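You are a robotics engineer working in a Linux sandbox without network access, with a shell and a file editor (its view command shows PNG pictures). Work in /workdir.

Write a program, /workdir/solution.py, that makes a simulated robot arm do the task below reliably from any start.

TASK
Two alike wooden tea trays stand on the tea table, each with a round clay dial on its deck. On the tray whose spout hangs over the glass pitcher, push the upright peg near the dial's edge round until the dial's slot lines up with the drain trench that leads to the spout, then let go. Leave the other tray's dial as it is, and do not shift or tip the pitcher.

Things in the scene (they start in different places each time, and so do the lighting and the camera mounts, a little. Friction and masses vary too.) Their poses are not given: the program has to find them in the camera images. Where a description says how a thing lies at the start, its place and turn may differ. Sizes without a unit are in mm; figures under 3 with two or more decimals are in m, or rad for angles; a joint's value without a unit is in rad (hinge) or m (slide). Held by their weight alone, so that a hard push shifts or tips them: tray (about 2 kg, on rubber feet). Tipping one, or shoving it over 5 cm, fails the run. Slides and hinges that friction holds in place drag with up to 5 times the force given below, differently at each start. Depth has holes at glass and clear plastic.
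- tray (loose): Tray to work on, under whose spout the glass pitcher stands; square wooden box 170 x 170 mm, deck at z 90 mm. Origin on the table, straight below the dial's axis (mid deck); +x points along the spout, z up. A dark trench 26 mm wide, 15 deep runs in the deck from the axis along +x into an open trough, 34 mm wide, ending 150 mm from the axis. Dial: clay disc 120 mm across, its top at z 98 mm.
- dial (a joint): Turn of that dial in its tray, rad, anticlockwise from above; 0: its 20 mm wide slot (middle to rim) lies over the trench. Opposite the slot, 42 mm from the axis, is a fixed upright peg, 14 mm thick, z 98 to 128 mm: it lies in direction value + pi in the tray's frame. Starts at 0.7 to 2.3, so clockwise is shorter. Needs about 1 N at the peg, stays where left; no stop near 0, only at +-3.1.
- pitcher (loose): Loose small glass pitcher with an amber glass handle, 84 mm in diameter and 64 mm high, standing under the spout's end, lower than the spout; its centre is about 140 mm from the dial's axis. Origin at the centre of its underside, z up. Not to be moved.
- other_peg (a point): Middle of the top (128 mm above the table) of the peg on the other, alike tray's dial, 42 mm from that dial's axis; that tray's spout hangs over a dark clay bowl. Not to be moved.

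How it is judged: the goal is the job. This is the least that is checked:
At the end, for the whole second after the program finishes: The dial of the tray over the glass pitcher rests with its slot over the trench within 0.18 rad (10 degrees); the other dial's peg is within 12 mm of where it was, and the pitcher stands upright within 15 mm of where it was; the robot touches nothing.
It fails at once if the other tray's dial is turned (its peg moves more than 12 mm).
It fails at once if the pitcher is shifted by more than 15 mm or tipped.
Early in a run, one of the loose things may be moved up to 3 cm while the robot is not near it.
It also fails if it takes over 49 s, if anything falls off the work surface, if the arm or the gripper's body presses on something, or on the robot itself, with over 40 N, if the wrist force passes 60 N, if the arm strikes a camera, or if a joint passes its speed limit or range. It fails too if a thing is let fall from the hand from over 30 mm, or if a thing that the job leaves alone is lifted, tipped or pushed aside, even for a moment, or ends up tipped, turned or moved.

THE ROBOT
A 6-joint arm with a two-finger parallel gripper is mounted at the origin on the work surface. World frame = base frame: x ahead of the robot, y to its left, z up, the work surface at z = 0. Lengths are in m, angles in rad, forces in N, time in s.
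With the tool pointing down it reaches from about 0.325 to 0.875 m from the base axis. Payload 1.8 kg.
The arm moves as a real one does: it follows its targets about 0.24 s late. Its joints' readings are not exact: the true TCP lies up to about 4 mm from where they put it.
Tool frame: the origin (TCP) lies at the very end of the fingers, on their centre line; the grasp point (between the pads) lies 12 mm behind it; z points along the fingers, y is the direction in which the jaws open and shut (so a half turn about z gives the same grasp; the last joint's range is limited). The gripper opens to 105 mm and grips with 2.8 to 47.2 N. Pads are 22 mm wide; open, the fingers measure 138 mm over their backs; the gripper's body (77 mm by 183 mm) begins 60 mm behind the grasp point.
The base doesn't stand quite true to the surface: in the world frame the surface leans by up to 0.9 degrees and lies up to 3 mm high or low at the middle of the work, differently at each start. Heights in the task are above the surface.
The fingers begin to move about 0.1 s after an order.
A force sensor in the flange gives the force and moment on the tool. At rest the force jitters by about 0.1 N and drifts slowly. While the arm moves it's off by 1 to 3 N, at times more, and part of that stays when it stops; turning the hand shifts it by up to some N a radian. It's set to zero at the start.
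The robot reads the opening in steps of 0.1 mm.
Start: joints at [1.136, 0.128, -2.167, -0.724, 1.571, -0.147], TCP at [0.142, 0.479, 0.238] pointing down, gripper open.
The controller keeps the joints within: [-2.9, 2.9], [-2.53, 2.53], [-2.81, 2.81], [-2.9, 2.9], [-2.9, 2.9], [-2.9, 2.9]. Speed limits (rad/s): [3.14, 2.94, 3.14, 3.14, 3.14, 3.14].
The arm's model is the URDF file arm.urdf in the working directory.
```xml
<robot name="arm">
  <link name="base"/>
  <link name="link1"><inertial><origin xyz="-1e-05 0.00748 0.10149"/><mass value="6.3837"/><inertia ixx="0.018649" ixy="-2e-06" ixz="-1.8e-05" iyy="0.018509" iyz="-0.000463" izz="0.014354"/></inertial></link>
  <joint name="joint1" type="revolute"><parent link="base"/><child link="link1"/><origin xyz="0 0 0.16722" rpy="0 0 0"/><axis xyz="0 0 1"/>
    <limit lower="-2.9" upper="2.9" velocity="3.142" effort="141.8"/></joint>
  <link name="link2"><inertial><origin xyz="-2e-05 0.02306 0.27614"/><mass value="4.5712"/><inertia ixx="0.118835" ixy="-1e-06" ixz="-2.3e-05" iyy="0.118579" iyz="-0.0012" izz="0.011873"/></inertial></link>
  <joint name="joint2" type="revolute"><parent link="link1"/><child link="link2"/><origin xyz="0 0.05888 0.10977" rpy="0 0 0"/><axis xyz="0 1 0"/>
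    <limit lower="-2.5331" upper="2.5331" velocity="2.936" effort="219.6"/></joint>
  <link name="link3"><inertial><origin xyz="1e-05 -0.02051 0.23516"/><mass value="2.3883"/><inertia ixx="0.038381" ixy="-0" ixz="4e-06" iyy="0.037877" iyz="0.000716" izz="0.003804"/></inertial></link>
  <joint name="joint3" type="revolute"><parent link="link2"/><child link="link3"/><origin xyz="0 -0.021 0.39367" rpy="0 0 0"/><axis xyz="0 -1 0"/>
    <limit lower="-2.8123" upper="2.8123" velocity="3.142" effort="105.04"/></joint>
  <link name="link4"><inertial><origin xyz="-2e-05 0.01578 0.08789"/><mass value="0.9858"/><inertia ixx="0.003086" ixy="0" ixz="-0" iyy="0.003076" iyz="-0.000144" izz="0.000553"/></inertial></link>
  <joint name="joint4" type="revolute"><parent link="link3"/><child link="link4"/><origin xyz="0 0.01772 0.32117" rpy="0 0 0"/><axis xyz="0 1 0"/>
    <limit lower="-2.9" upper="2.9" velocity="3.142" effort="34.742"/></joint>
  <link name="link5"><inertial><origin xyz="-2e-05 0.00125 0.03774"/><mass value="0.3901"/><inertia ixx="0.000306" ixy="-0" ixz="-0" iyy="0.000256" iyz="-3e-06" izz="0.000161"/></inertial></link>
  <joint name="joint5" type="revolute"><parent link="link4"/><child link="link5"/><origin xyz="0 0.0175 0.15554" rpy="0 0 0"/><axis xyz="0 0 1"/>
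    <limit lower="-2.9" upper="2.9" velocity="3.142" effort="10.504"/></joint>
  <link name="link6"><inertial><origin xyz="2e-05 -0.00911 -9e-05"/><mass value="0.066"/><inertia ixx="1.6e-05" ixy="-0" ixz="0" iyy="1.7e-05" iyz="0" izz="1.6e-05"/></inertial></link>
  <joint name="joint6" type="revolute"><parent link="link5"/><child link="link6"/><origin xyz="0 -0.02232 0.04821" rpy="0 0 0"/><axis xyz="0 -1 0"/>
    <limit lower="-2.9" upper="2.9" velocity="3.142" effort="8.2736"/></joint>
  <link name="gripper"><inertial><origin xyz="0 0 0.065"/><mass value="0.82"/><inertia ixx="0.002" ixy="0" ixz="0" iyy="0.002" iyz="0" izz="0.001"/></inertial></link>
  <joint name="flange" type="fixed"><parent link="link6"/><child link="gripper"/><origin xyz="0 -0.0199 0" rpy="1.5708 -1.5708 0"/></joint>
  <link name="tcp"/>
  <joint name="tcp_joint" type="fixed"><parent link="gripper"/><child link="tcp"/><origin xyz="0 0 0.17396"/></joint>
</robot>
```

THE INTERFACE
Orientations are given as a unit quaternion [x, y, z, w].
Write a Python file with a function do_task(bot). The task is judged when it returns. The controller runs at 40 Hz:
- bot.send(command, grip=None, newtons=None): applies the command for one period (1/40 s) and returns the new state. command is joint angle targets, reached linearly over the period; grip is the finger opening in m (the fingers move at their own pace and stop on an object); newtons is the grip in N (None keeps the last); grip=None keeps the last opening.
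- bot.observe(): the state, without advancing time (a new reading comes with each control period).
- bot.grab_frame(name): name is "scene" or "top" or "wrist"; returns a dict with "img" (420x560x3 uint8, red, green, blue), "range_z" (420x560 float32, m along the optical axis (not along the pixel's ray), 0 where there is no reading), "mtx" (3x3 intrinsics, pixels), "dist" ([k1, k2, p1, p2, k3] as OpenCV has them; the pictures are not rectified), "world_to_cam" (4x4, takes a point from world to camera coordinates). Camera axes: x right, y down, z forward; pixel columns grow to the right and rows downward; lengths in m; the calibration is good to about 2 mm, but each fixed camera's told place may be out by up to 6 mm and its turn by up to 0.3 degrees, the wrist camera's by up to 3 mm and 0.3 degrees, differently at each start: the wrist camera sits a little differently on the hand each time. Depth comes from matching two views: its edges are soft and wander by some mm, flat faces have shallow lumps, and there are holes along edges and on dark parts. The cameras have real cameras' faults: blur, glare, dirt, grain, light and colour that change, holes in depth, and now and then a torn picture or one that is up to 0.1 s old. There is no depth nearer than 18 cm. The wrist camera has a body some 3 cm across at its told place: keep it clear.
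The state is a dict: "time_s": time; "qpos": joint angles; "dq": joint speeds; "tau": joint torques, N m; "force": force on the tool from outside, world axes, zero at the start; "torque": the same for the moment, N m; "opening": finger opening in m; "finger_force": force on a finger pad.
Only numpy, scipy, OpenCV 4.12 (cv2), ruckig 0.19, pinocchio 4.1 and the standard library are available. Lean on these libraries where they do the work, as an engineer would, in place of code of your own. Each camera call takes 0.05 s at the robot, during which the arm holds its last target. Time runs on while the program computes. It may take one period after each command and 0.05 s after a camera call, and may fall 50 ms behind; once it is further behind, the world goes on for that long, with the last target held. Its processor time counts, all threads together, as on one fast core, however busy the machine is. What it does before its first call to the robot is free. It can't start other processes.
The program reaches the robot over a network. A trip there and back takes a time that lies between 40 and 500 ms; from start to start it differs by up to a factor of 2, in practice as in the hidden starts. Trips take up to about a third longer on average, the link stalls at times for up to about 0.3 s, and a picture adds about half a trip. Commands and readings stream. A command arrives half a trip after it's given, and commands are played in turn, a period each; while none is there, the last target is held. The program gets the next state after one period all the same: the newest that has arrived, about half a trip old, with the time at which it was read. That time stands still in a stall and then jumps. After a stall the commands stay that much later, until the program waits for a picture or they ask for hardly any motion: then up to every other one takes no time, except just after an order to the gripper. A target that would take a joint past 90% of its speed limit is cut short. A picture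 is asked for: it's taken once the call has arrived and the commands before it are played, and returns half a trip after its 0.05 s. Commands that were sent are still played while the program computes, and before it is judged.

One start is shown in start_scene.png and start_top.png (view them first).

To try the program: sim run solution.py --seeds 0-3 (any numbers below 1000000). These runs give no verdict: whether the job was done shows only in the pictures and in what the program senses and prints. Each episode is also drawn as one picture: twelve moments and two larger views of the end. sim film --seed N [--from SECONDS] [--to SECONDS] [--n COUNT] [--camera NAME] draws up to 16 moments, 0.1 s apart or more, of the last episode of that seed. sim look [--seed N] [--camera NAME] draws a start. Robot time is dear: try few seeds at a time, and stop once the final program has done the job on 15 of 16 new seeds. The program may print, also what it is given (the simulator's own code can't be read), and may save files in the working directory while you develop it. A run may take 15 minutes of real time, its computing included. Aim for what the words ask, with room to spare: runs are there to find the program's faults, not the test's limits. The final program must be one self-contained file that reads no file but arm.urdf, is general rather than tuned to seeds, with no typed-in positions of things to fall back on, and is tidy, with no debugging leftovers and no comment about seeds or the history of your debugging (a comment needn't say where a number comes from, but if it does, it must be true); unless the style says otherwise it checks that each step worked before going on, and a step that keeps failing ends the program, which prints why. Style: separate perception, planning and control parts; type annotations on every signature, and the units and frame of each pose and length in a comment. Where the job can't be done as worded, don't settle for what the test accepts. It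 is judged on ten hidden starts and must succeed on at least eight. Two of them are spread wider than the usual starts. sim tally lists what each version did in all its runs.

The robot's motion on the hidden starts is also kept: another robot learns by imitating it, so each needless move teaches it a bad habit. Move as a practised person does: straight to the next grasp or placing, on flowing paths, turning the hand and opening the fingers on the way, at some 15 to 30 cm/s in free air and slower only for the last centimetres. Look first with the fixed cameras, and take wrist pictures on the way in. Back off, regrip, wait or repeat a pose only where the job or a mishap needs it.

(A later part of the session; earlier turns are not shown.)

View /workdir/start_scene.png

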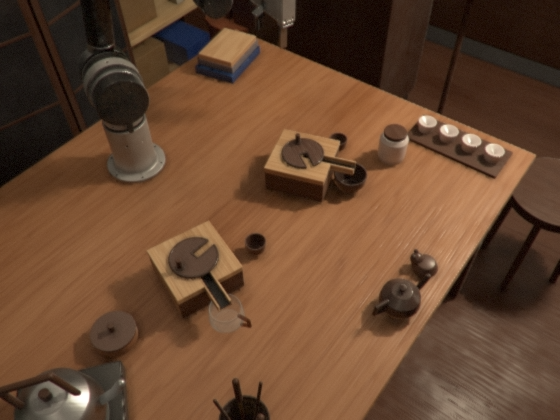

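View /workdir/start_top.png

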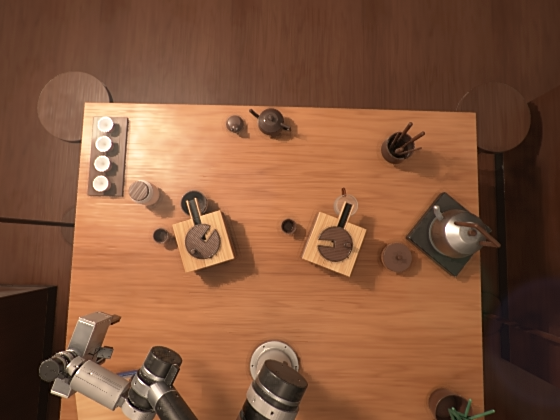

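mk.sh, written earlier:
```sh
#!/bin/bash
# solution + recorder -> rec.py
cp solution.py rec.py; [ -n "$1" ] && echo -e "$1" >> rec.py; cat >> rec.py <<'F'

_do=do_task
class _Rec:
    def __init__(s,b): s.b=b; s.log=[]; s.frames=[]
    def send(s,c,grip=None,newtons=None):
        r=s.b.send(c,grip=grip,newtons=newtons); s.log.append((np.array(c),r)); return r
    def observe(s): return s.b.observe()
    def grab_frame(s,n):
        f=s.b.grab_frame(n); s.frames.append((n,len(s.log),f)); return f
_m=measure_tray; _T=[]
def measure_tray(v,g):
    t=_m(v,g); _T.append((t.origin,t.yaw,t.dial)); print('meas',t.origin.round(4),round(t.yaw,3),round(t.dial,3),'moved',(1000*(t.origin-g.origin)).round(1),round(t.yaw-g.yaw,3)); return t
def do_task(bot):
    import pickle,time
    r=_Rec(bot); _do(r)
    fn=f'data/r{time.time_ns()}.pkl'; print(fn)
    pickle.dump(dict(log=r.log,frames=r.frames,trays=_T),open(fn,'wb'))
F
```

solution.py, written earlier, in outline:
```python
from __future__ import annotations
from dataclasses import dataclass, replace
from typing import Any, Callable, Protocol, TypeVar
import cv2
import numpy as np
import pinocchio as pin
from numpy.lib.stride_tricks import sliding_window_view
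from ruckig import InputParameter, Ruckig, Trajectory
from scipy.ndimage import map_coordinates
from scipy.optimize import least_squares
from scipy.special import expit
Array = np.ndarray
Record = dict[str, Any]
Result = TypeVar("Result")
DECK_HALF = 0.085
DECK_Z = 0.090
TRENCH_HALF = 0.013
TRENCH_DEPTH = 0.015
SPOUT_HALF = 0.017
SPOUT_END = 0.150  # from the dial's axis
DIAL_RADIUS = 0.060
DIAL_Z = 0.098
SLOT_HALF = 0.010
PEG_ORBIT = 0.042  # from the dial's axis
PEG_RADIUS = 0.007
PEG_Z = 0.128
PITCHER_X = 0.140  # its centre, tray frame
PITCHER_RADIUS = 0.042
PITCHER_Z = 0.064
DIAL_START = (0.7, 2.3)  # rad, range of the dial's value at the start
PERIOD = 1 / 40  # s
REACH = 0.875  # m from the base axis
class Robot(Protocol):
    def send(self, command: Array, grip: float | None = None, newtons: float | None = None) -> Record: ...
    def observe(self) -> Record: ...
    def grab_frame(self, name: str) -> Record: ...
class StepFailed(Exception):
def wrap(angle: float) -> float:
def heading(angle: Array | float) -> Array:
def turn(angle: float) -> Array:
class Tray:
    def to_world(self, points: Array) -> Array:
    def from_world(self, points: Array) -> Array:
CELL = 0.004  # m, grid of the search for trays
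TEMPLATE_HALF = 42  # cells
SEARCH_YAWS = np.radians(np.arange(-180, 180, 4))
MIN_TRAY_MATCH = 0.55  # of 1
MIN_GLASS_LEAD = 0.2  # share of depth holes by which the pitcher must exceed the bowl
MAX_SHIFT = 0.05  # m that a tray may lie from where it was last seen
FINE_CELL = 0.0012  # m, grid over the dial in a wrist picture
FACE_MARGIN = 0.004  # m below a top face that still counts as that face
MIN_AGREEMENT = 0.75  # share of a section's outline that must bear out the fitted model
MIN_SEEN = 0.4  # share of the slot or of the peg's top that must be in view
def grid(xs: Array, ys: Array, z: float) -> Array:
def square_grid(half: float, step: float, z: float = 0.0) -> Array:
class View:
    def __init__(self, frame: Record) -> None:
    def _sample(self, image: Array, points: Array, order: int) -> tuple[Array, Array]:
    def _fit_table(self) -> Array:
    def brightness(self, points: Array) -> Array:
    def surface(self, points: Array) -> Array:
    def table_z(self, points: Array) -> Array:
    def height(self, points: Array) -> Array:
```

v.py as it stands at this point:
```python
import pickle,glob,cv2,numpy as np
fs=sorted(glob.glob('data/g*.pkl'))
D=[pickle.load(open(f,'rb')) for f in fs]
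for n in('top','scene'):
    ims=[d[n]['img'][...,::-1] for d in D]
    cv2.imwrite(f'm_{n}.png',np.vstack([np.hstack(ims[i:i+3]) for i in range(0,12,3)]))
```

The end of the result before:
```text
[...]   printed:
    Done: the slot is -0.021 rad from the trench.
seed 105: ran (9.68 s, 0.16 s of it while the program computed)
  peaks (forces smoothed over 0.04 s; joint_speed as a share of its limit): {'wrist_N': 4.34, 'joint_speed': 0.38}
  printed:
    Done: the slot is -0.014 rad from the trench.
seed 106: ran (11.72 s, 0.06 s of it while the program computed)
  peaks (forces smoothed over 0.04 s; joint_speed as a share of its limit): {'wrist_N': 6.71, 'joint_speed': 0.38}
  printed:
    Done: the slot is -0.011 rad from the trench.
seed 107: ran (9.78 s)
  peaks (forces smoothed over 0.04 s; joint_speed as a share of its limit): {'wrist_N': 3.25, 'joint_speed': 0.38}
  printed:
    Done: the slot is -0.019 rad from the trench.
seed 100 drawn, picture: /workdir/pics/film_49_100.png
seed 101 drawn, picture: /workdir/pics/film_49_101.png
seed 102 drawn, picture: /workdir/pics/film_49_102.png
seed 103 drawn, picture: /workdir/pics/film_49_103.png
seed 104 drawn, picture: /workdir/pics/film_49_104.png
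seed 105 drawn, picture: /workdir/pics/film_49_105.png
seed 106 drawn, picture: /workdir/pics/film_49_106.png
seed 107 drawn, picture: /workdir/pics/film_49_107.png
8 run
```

```bash
cd /workdir; sim run solution.py --seeds 108-115 | grep -v drawn; python3 - <<'E'
import cv2,glob,numpy as np
for k,r in enumerate((range(100,108),range(108,116))):
    I=[cv2.resize(cv2.imread(glob.glob(f'pics/film_*_{s}.png')[0])[675:],(1000,375),interpolation=cv2.INTER_AREA) for s in r]
    cv2.imwrite(f'e{k}.png',np.vstack([np.hstack(I[i:i+2]) for i in range(0,8,2)]))
E
```

View /workdir/e0.png

View /workdir/e1.png

View /workdir/pics/film_49_103.png

```text
seed 108: ran (10.31 s, 0.54 s of it while the program computed)
  peaks (forces smoothed over 0.04 s; joint_speed as a share of its limit): {'wrist_N': 2.22, 'joint_speed': 0.37}
  printed:
    Done: the slot is -0.001 rad from the trench.
seed 109: ran (10.92 s, 0.53 s of it while the program computed)
  peaks (forces smoothed over 0.04 s; joint_speed as a share of its limit): {'wrist_N': 4.38, 'joint_speed': 0.36}
  printed:
    Done: the slot is +0.015 rad from the trench.
seed 110: ran (12.86 s, 0.72 s of it while the program computed)
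  peaks (forces smoothed over 0.04 s; joint_speed as a share of its limit): {'wrist_N': 7.79, 'joint_speed': 0.37}
  printed:
    Done: the slot is +0.053 rad from the trench.
seed 111: ran (11.68 s, 0.36 s of it while the program computed)
  peaks (forces smoothed over 0.04 s; joint_speed as a share of its limit): {'wrist_N': 8.59, 'joint_speed': 0.38}
  printed:
    Done: the slot is +0.010 rad from the trench.
seed 112: ran (11.22 s)
  peaks (forces smoothed over 0.04 s; joint_speed as a share of its limit): {'wrist_N': 7.62, 'joint_speed': 0.38}
  printed:
    Done: the slot is -0.008 rad from the trench.
seed 113: ran (11.87 s, 0.15 s of it while the program computed)
  peaks (forces smoothed over 0.04 s; joint_speed as a share of its limit): {'wrist_N': 4.38, 'joint_speed': 0.38}
  printed:
    Done: the slot is -0.063 rad from the trench.
seed 114: ran (11.07 s, 0.21 s of it while the program computed)
  peaks (forces smoothed over 0.04 s; joint_speed as a share of its limit): {'wrist_N': 4.11, 'joint_speed': 0.34}
  printed:
    Done: the slot is +0.002 rad from the trench.
seed 115: ran (17.79 s, 0.21 s of it while the program computed)
  peaks (forces smoothed over 0.04 s; joint_speed as a share of its limit): {'wrist_N': 8.2, 'joint_speed': 0.36}
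  printed:
    The slot is still +0.107 rad from the trench.
    Done: the slot is -0.012 rad from the trench.
8 run
```

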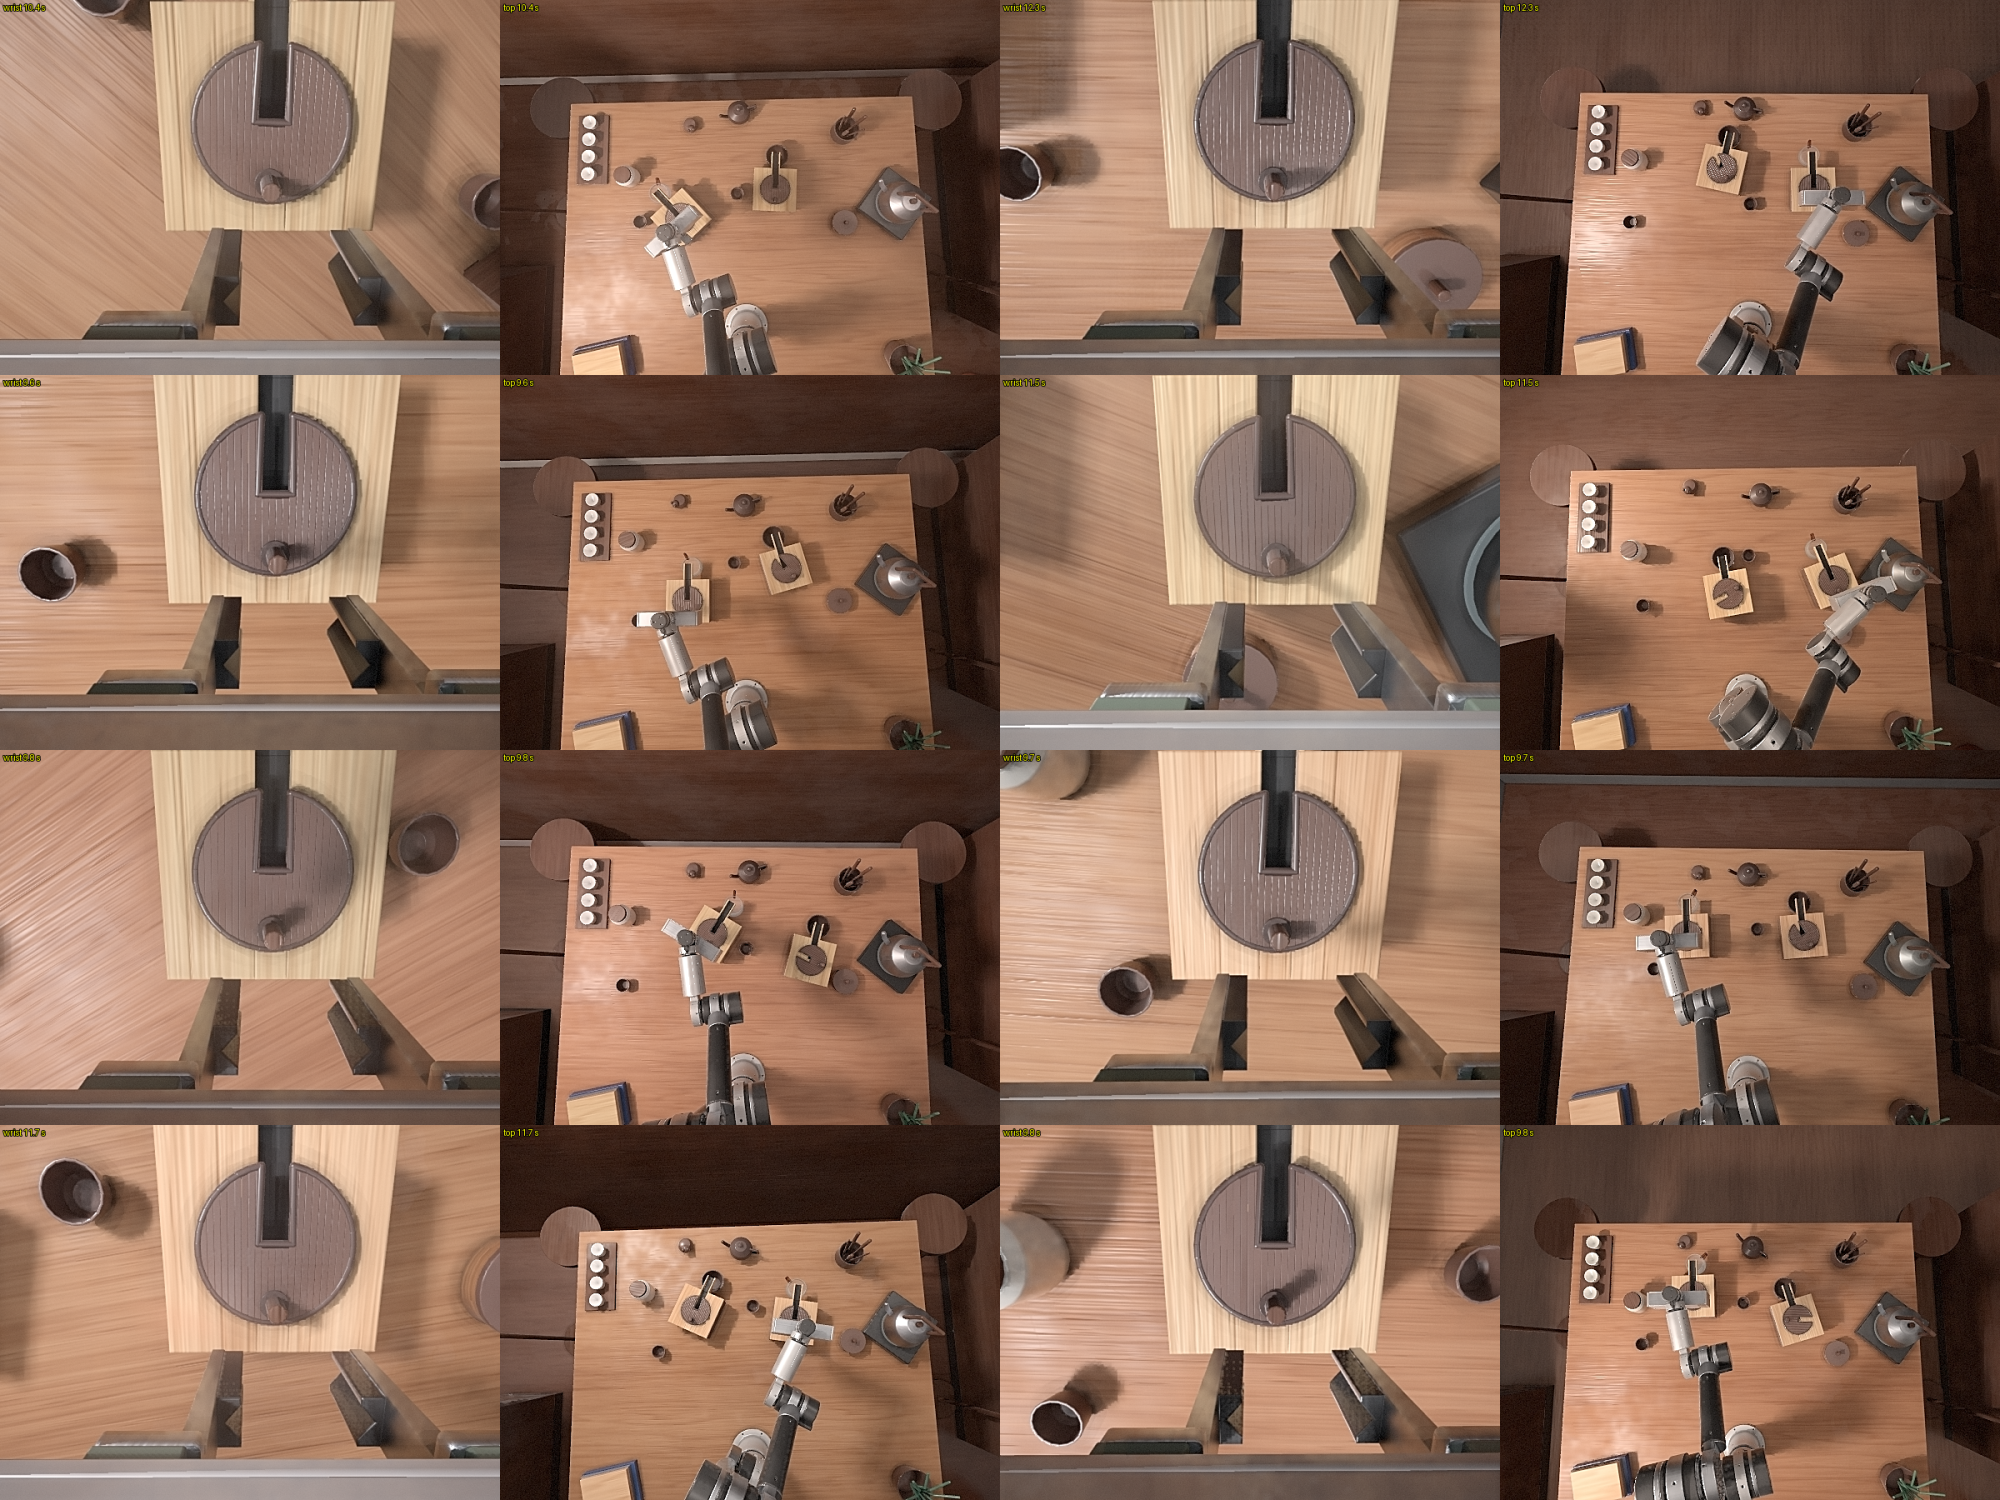

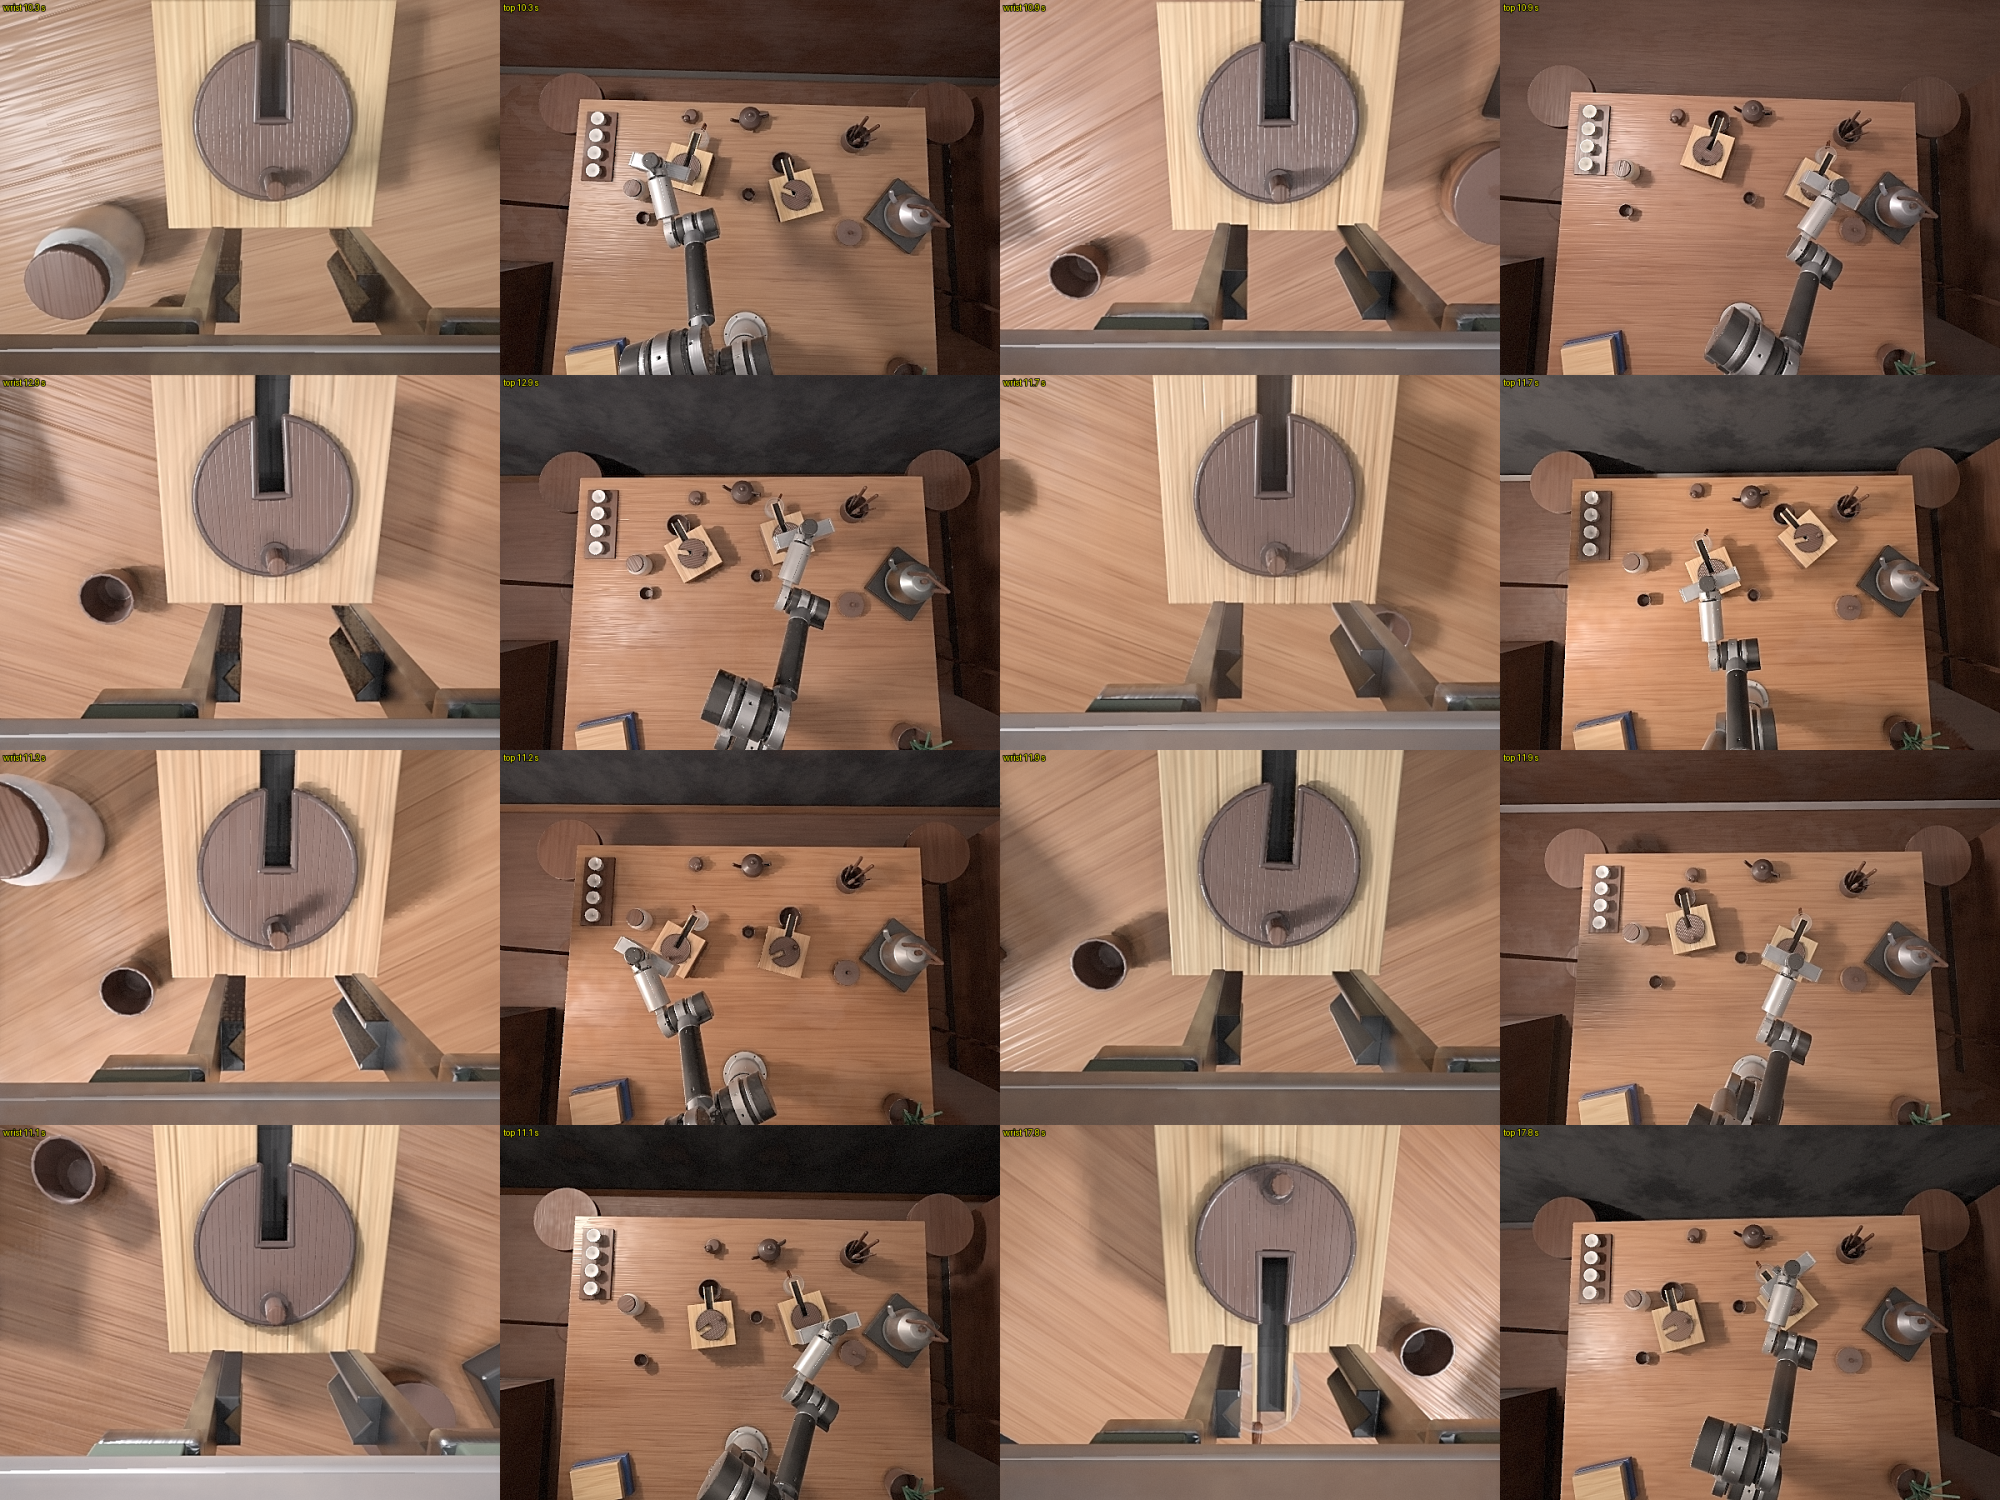

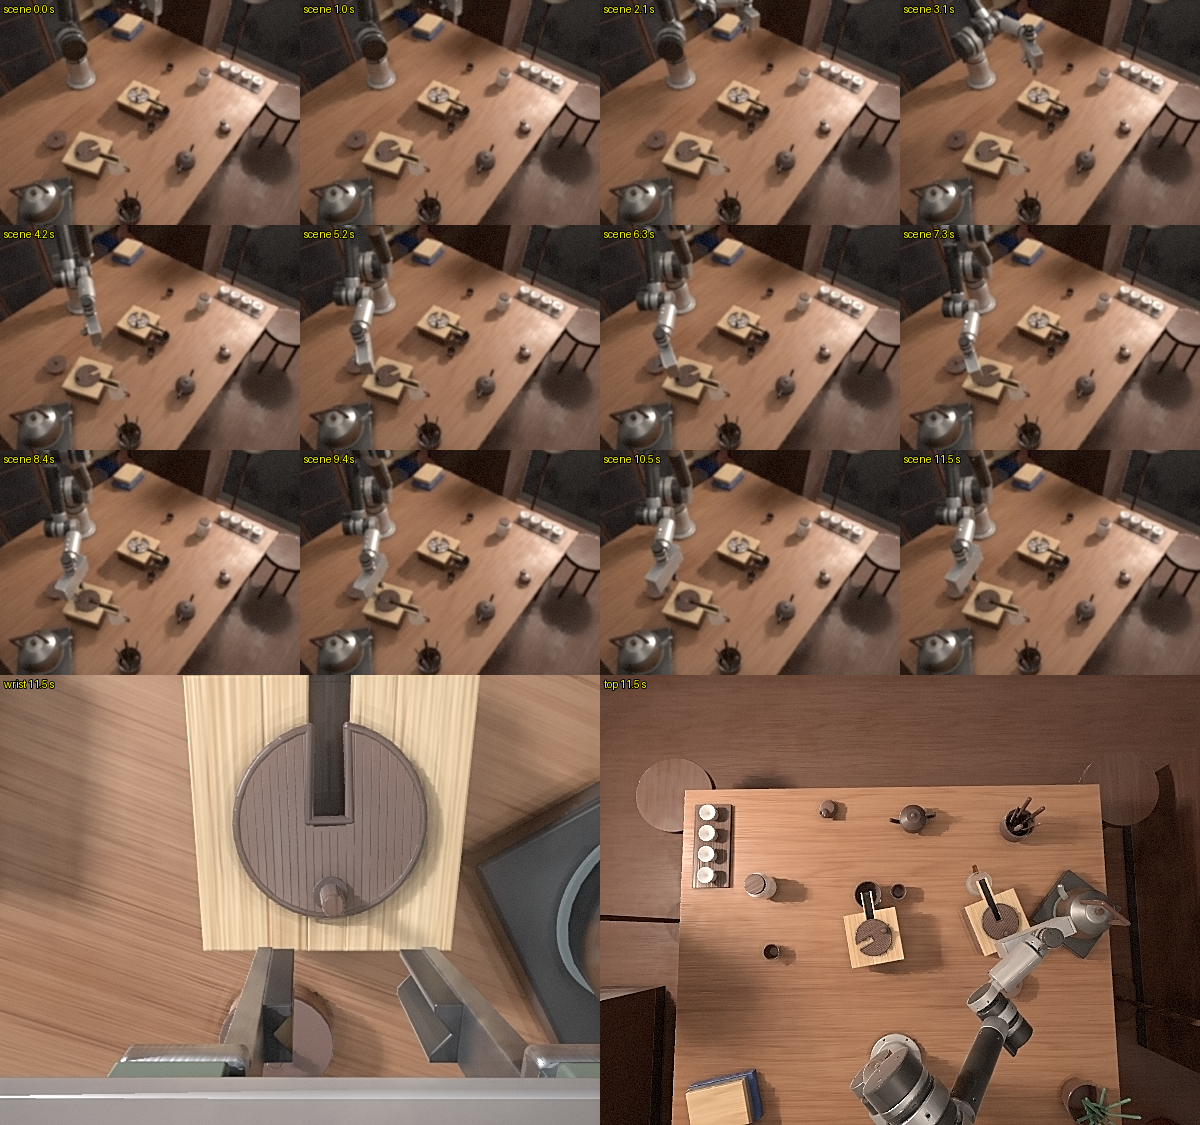

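```bash
cd /workdir; python3 - <<'E'
import pickle,glob
from solution import *
Y=[]
for fn in sorted(glob.glob('data/g*.pkl')):
    d=pickle.load(open(fn,'rb')); v=View(d['top']); P=v.surface(grid(np.arange(.25,.9,.003),np.arange(-.8,.5,.003),.17)).reshape(-1,3)
    P=P[(P[:,2]>.165)&(P[:,0]>.3)&(P[:,1]<0)]; k=P[P[:,0]<.62]; j=P[P[:,0]>=.62]
    print('kettle nearest y %.3f top %.3f'%(k[:,1].max(),k[:,2].max()),'| other tall pts',len(j), j[:,:2].min(0).round(2) if len(j) else '')
E
sim tally solution.py; mkdir -p dev; mv grab.py proto.py rec.py mk.sh t?.py v*.py m*.png w.png e?.png data dev/; rm -rf __pycache__; ls; grep -n -i -E "seed|debug|todo" solution.py; sed -n '560,$p' solution.py
```

```text
kettle nearest y -0.575 top 0.242 | other tall pts 18 [ 0.75 -0.47]
kettle nearest y -0.574 top 0.234 | other tall pts 0 
kettle nearest y -0.573 top 0.247 | other tall pts 9 [ 0.79 -0.47]
kettle nearest y -0.586 top 0.243 | other tall pts 15 [ 0.74 -0.47]
kettle nearest y -0.580 top 0.239 | other tall pts 17 [ 0.75 -0.46]
kettle nearest y -0.587 top 0.235 | other tall pts 8 [ 0.8  -0.47]
kettle nearest y -0.579 top 0.241 | other tall pts 9 [ 0.8  -0.47]
kettle nearest y -0.576 top 0.248 | other tall pts 21 [ 0.75 -0.46]
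kettle nearest y -0.586 top 0.235 | other tall pts 6 [ 0.79 -0.46]
kettle nearest y -0.574 top 0.241 | other tall pts 2 [ 0.83 -0.43]
kettle nearest y -0.568 top 0.242 | other tall pts 9 [ 0.8  -0.46]
kettle nearest y -0.581 top 0.239 | other tall pts 4 [ 0.82 -0.43]
version 1, grab.py: 12 runs, on seeds 0-11; peak wrist force 0 N, highest fall 0 mm, largest shift of a thing to be left alone 0 mm
version 2, proto.py: 8 runs, on seeds 12-19; peak wrist force 2 N, highest fall 0 mm, largest shift of a thing to be left alone 0 mm
version 3, rec.py: 4 runs, on seeds 12-15; peak wrist force 7 N, highest fall 0 mm, largest shift of a thing to be left alone 0 mm
version 4, rec.py: 8 runs, on seeds 14-21; peak wrist force 8 N, highest fall 0 mm, largest shift of a thing to be left alone 0 mm
version 5, rec.py: 4 runs, on seeds 15,17-19; peak wrist force 7 N, highest fall 0 mm, largest shift of a thing to be left alone 0 mm
version 6, rec.py: 1 runs, on seeds 13; peak wrist force 4 N, highest fall 0 mm, largest shift of a thing to be left alone 0 mm
version 7, rec.py: 1 runs, on seeds 17; peak wrist force 6 N, highest fall 0 mm, largest shift of a thing to be left alone 0 mm
version 8, rec.py: 1 runs, on seeds 19; peak wrist force 7 N, highest fall 0 mm, largest shift of a thing to be left alone 0 mm
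version 9, rec.py: 1 runs, on seeds 12; peak wrist force 0 N, highest fall 0 mm, largest shift of a thing to be left alone 0 mm
version 10, rec.py: 1 runs, on seeds 12; peak wrist force 6 N, highest fall 0 mm, largest shift of a thing to be left alone 0 mm
version 11, solution.py as it stands: 16 runs, on seeds 100-115; peak wrist force 9 N, highest fall 0 mm, largest shift of a thing to be left alone 0 mm
arm.urdf
dev
pics
solution.py
start_scene.png
start_top.png
        return True

    def position(self) -> Array:
        """The TCP as last read: m, world frame."""
        return self._placement(np.array(self.state["qpos"])).translation

    def velocity(self) -> Array:
        """The TCP's velocity as last read: m/s, world frame."""
        jacobian = pin.computeFrameJacobian(
            self.model, self.data, np.array(self.state["qpos"]), self.tcp, pin.LOCAL_WORLD_ALIGNED)
        return jacobian[:3] @ self.state["dq"]

    def hold_until(self, condition: Callable[[], bool], timeout: float) -> bool:
        """Hold the target until the condition is met; False if the timeout, s, came first."""
        for _ in range(round(timeout / PERIOD)):
            if condition():
                return True
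            self._send(self.target)
        return False


def finish_push(arm: Arm, direction: Array) -> None:
    """Make up for what the arm yields to the dial's drag along direction (unit, world frame)."""
    goal = arm.pose()[:3]

    def shortfall() -> float:
        return (goal - arm.position()) @ direction

    arm.hold_until(lambda: shortfall() < 0.012 and np.linalg.norm(arm.velocity()) < 0.02, 2.0)
    lasting = min(shortfall() - COAST_TIME * arm.velocity() @ direction, 0.008)
    if lasting > PUSH_TOLERANCE:
        arm.follow(plan_nudge(arm.pose(), lasting * direction))
    arm.hold_until(lambda: shortfall() < PUSH_TOLERANCE, 0.7)


# ------------------------------------------------------------------------------- the job

ALIGNED = 0.09  # rad, dial value that counts as lined up
LOOKS = 4
PUSHES = 3


def keep_looking(look: Callable[[], Result], prepare_retry: Callable[[], object] = lambda: None) -> Result:
    """Repeat a look with new pictures until it works, at most LOOKS times."""
    for _ in range(LOOKS - 1):
        try:
            return look()
        except StepFailed as failure:
            print(f"Looking again: {failure}.")
            prepare_retry()
    return look()


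def inspect(bot: Robot, arm: Arm, guess: Tray) -> Tray:
    """Measure the tray with the wrist camera, from further back if the view is poor."""

    def look() -> Tray:
        if not arm.hold_until(lambda: np.linalg.norm(arm.position() - arm.pose()[:3]) < 0.008, 2.5):
            raise StepFailed("the hand does not reach its looking pose")
        return measure_tray(View(bot.grab_frame("wrist")), guess)

    def step_back() -> None:
        pose = arm.pose()
        arm.follow(plan_flight(pose, pose + np.append([0, 0, 0.025] - 0.015 * heading(pose[3]), 0)))

    return keep_looking(look, step_back)


def push_dial(arm: Arm, tray: Tray) -> None:
    """Push the peg round to the dial's zero, let go, and rise to the looking height."""
    if arm.follow(plan_push(arm.pose(), tray), FORCE_LIMIT):
        direction = pad_normal(tray, tray.yaw, arm.pose()[3])
        finish_push(arm, direction)
        back_off = -PAD_GAP * direction
    else:
        print("The push met too much force and was broken off.")
        back_off = np.zeros(3)
    arm.follow(plan_withdrawal(arm.pose(), tray, back_off))


def align_dial(bot: Robot) -> Tray:
    """Do the job and return the tray as last measured."""
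    arm = Arm(bot)
    tray = keep_looking(lambda: find_pitcher_tray([View(bot.grab_frame(name)) for name in ("top", "scene")]))
    first_yaw, _ = hand_yaws(tray, PLANNED_SKEW)[0]
    arm.follow(plan_flight(arm.pose(), look_pose(tray, first_yaw)))
    tray = inspect(bot, arm, tray)
    for _ in range(PUSHES):
        push_dial(arm, tray)
        tray = inspect(bot, arm, tray)
        if abs(tray.dial) < ALIGNED:
            return tray
        print(f"The slot is still {tray.dial:+.3f} rad from the trench.")
    raise StepFailed(f"the slot is not over the trench after {PUSHES} pushes")


def do_task(bot: Robot) -> None:
    try:
        print(f"Done: the slot is {align_dial(bot).dial:+.3f} rad from the trench.")
    except StepFailed as failure:
        print(f"Stopped: {failure}.")
```

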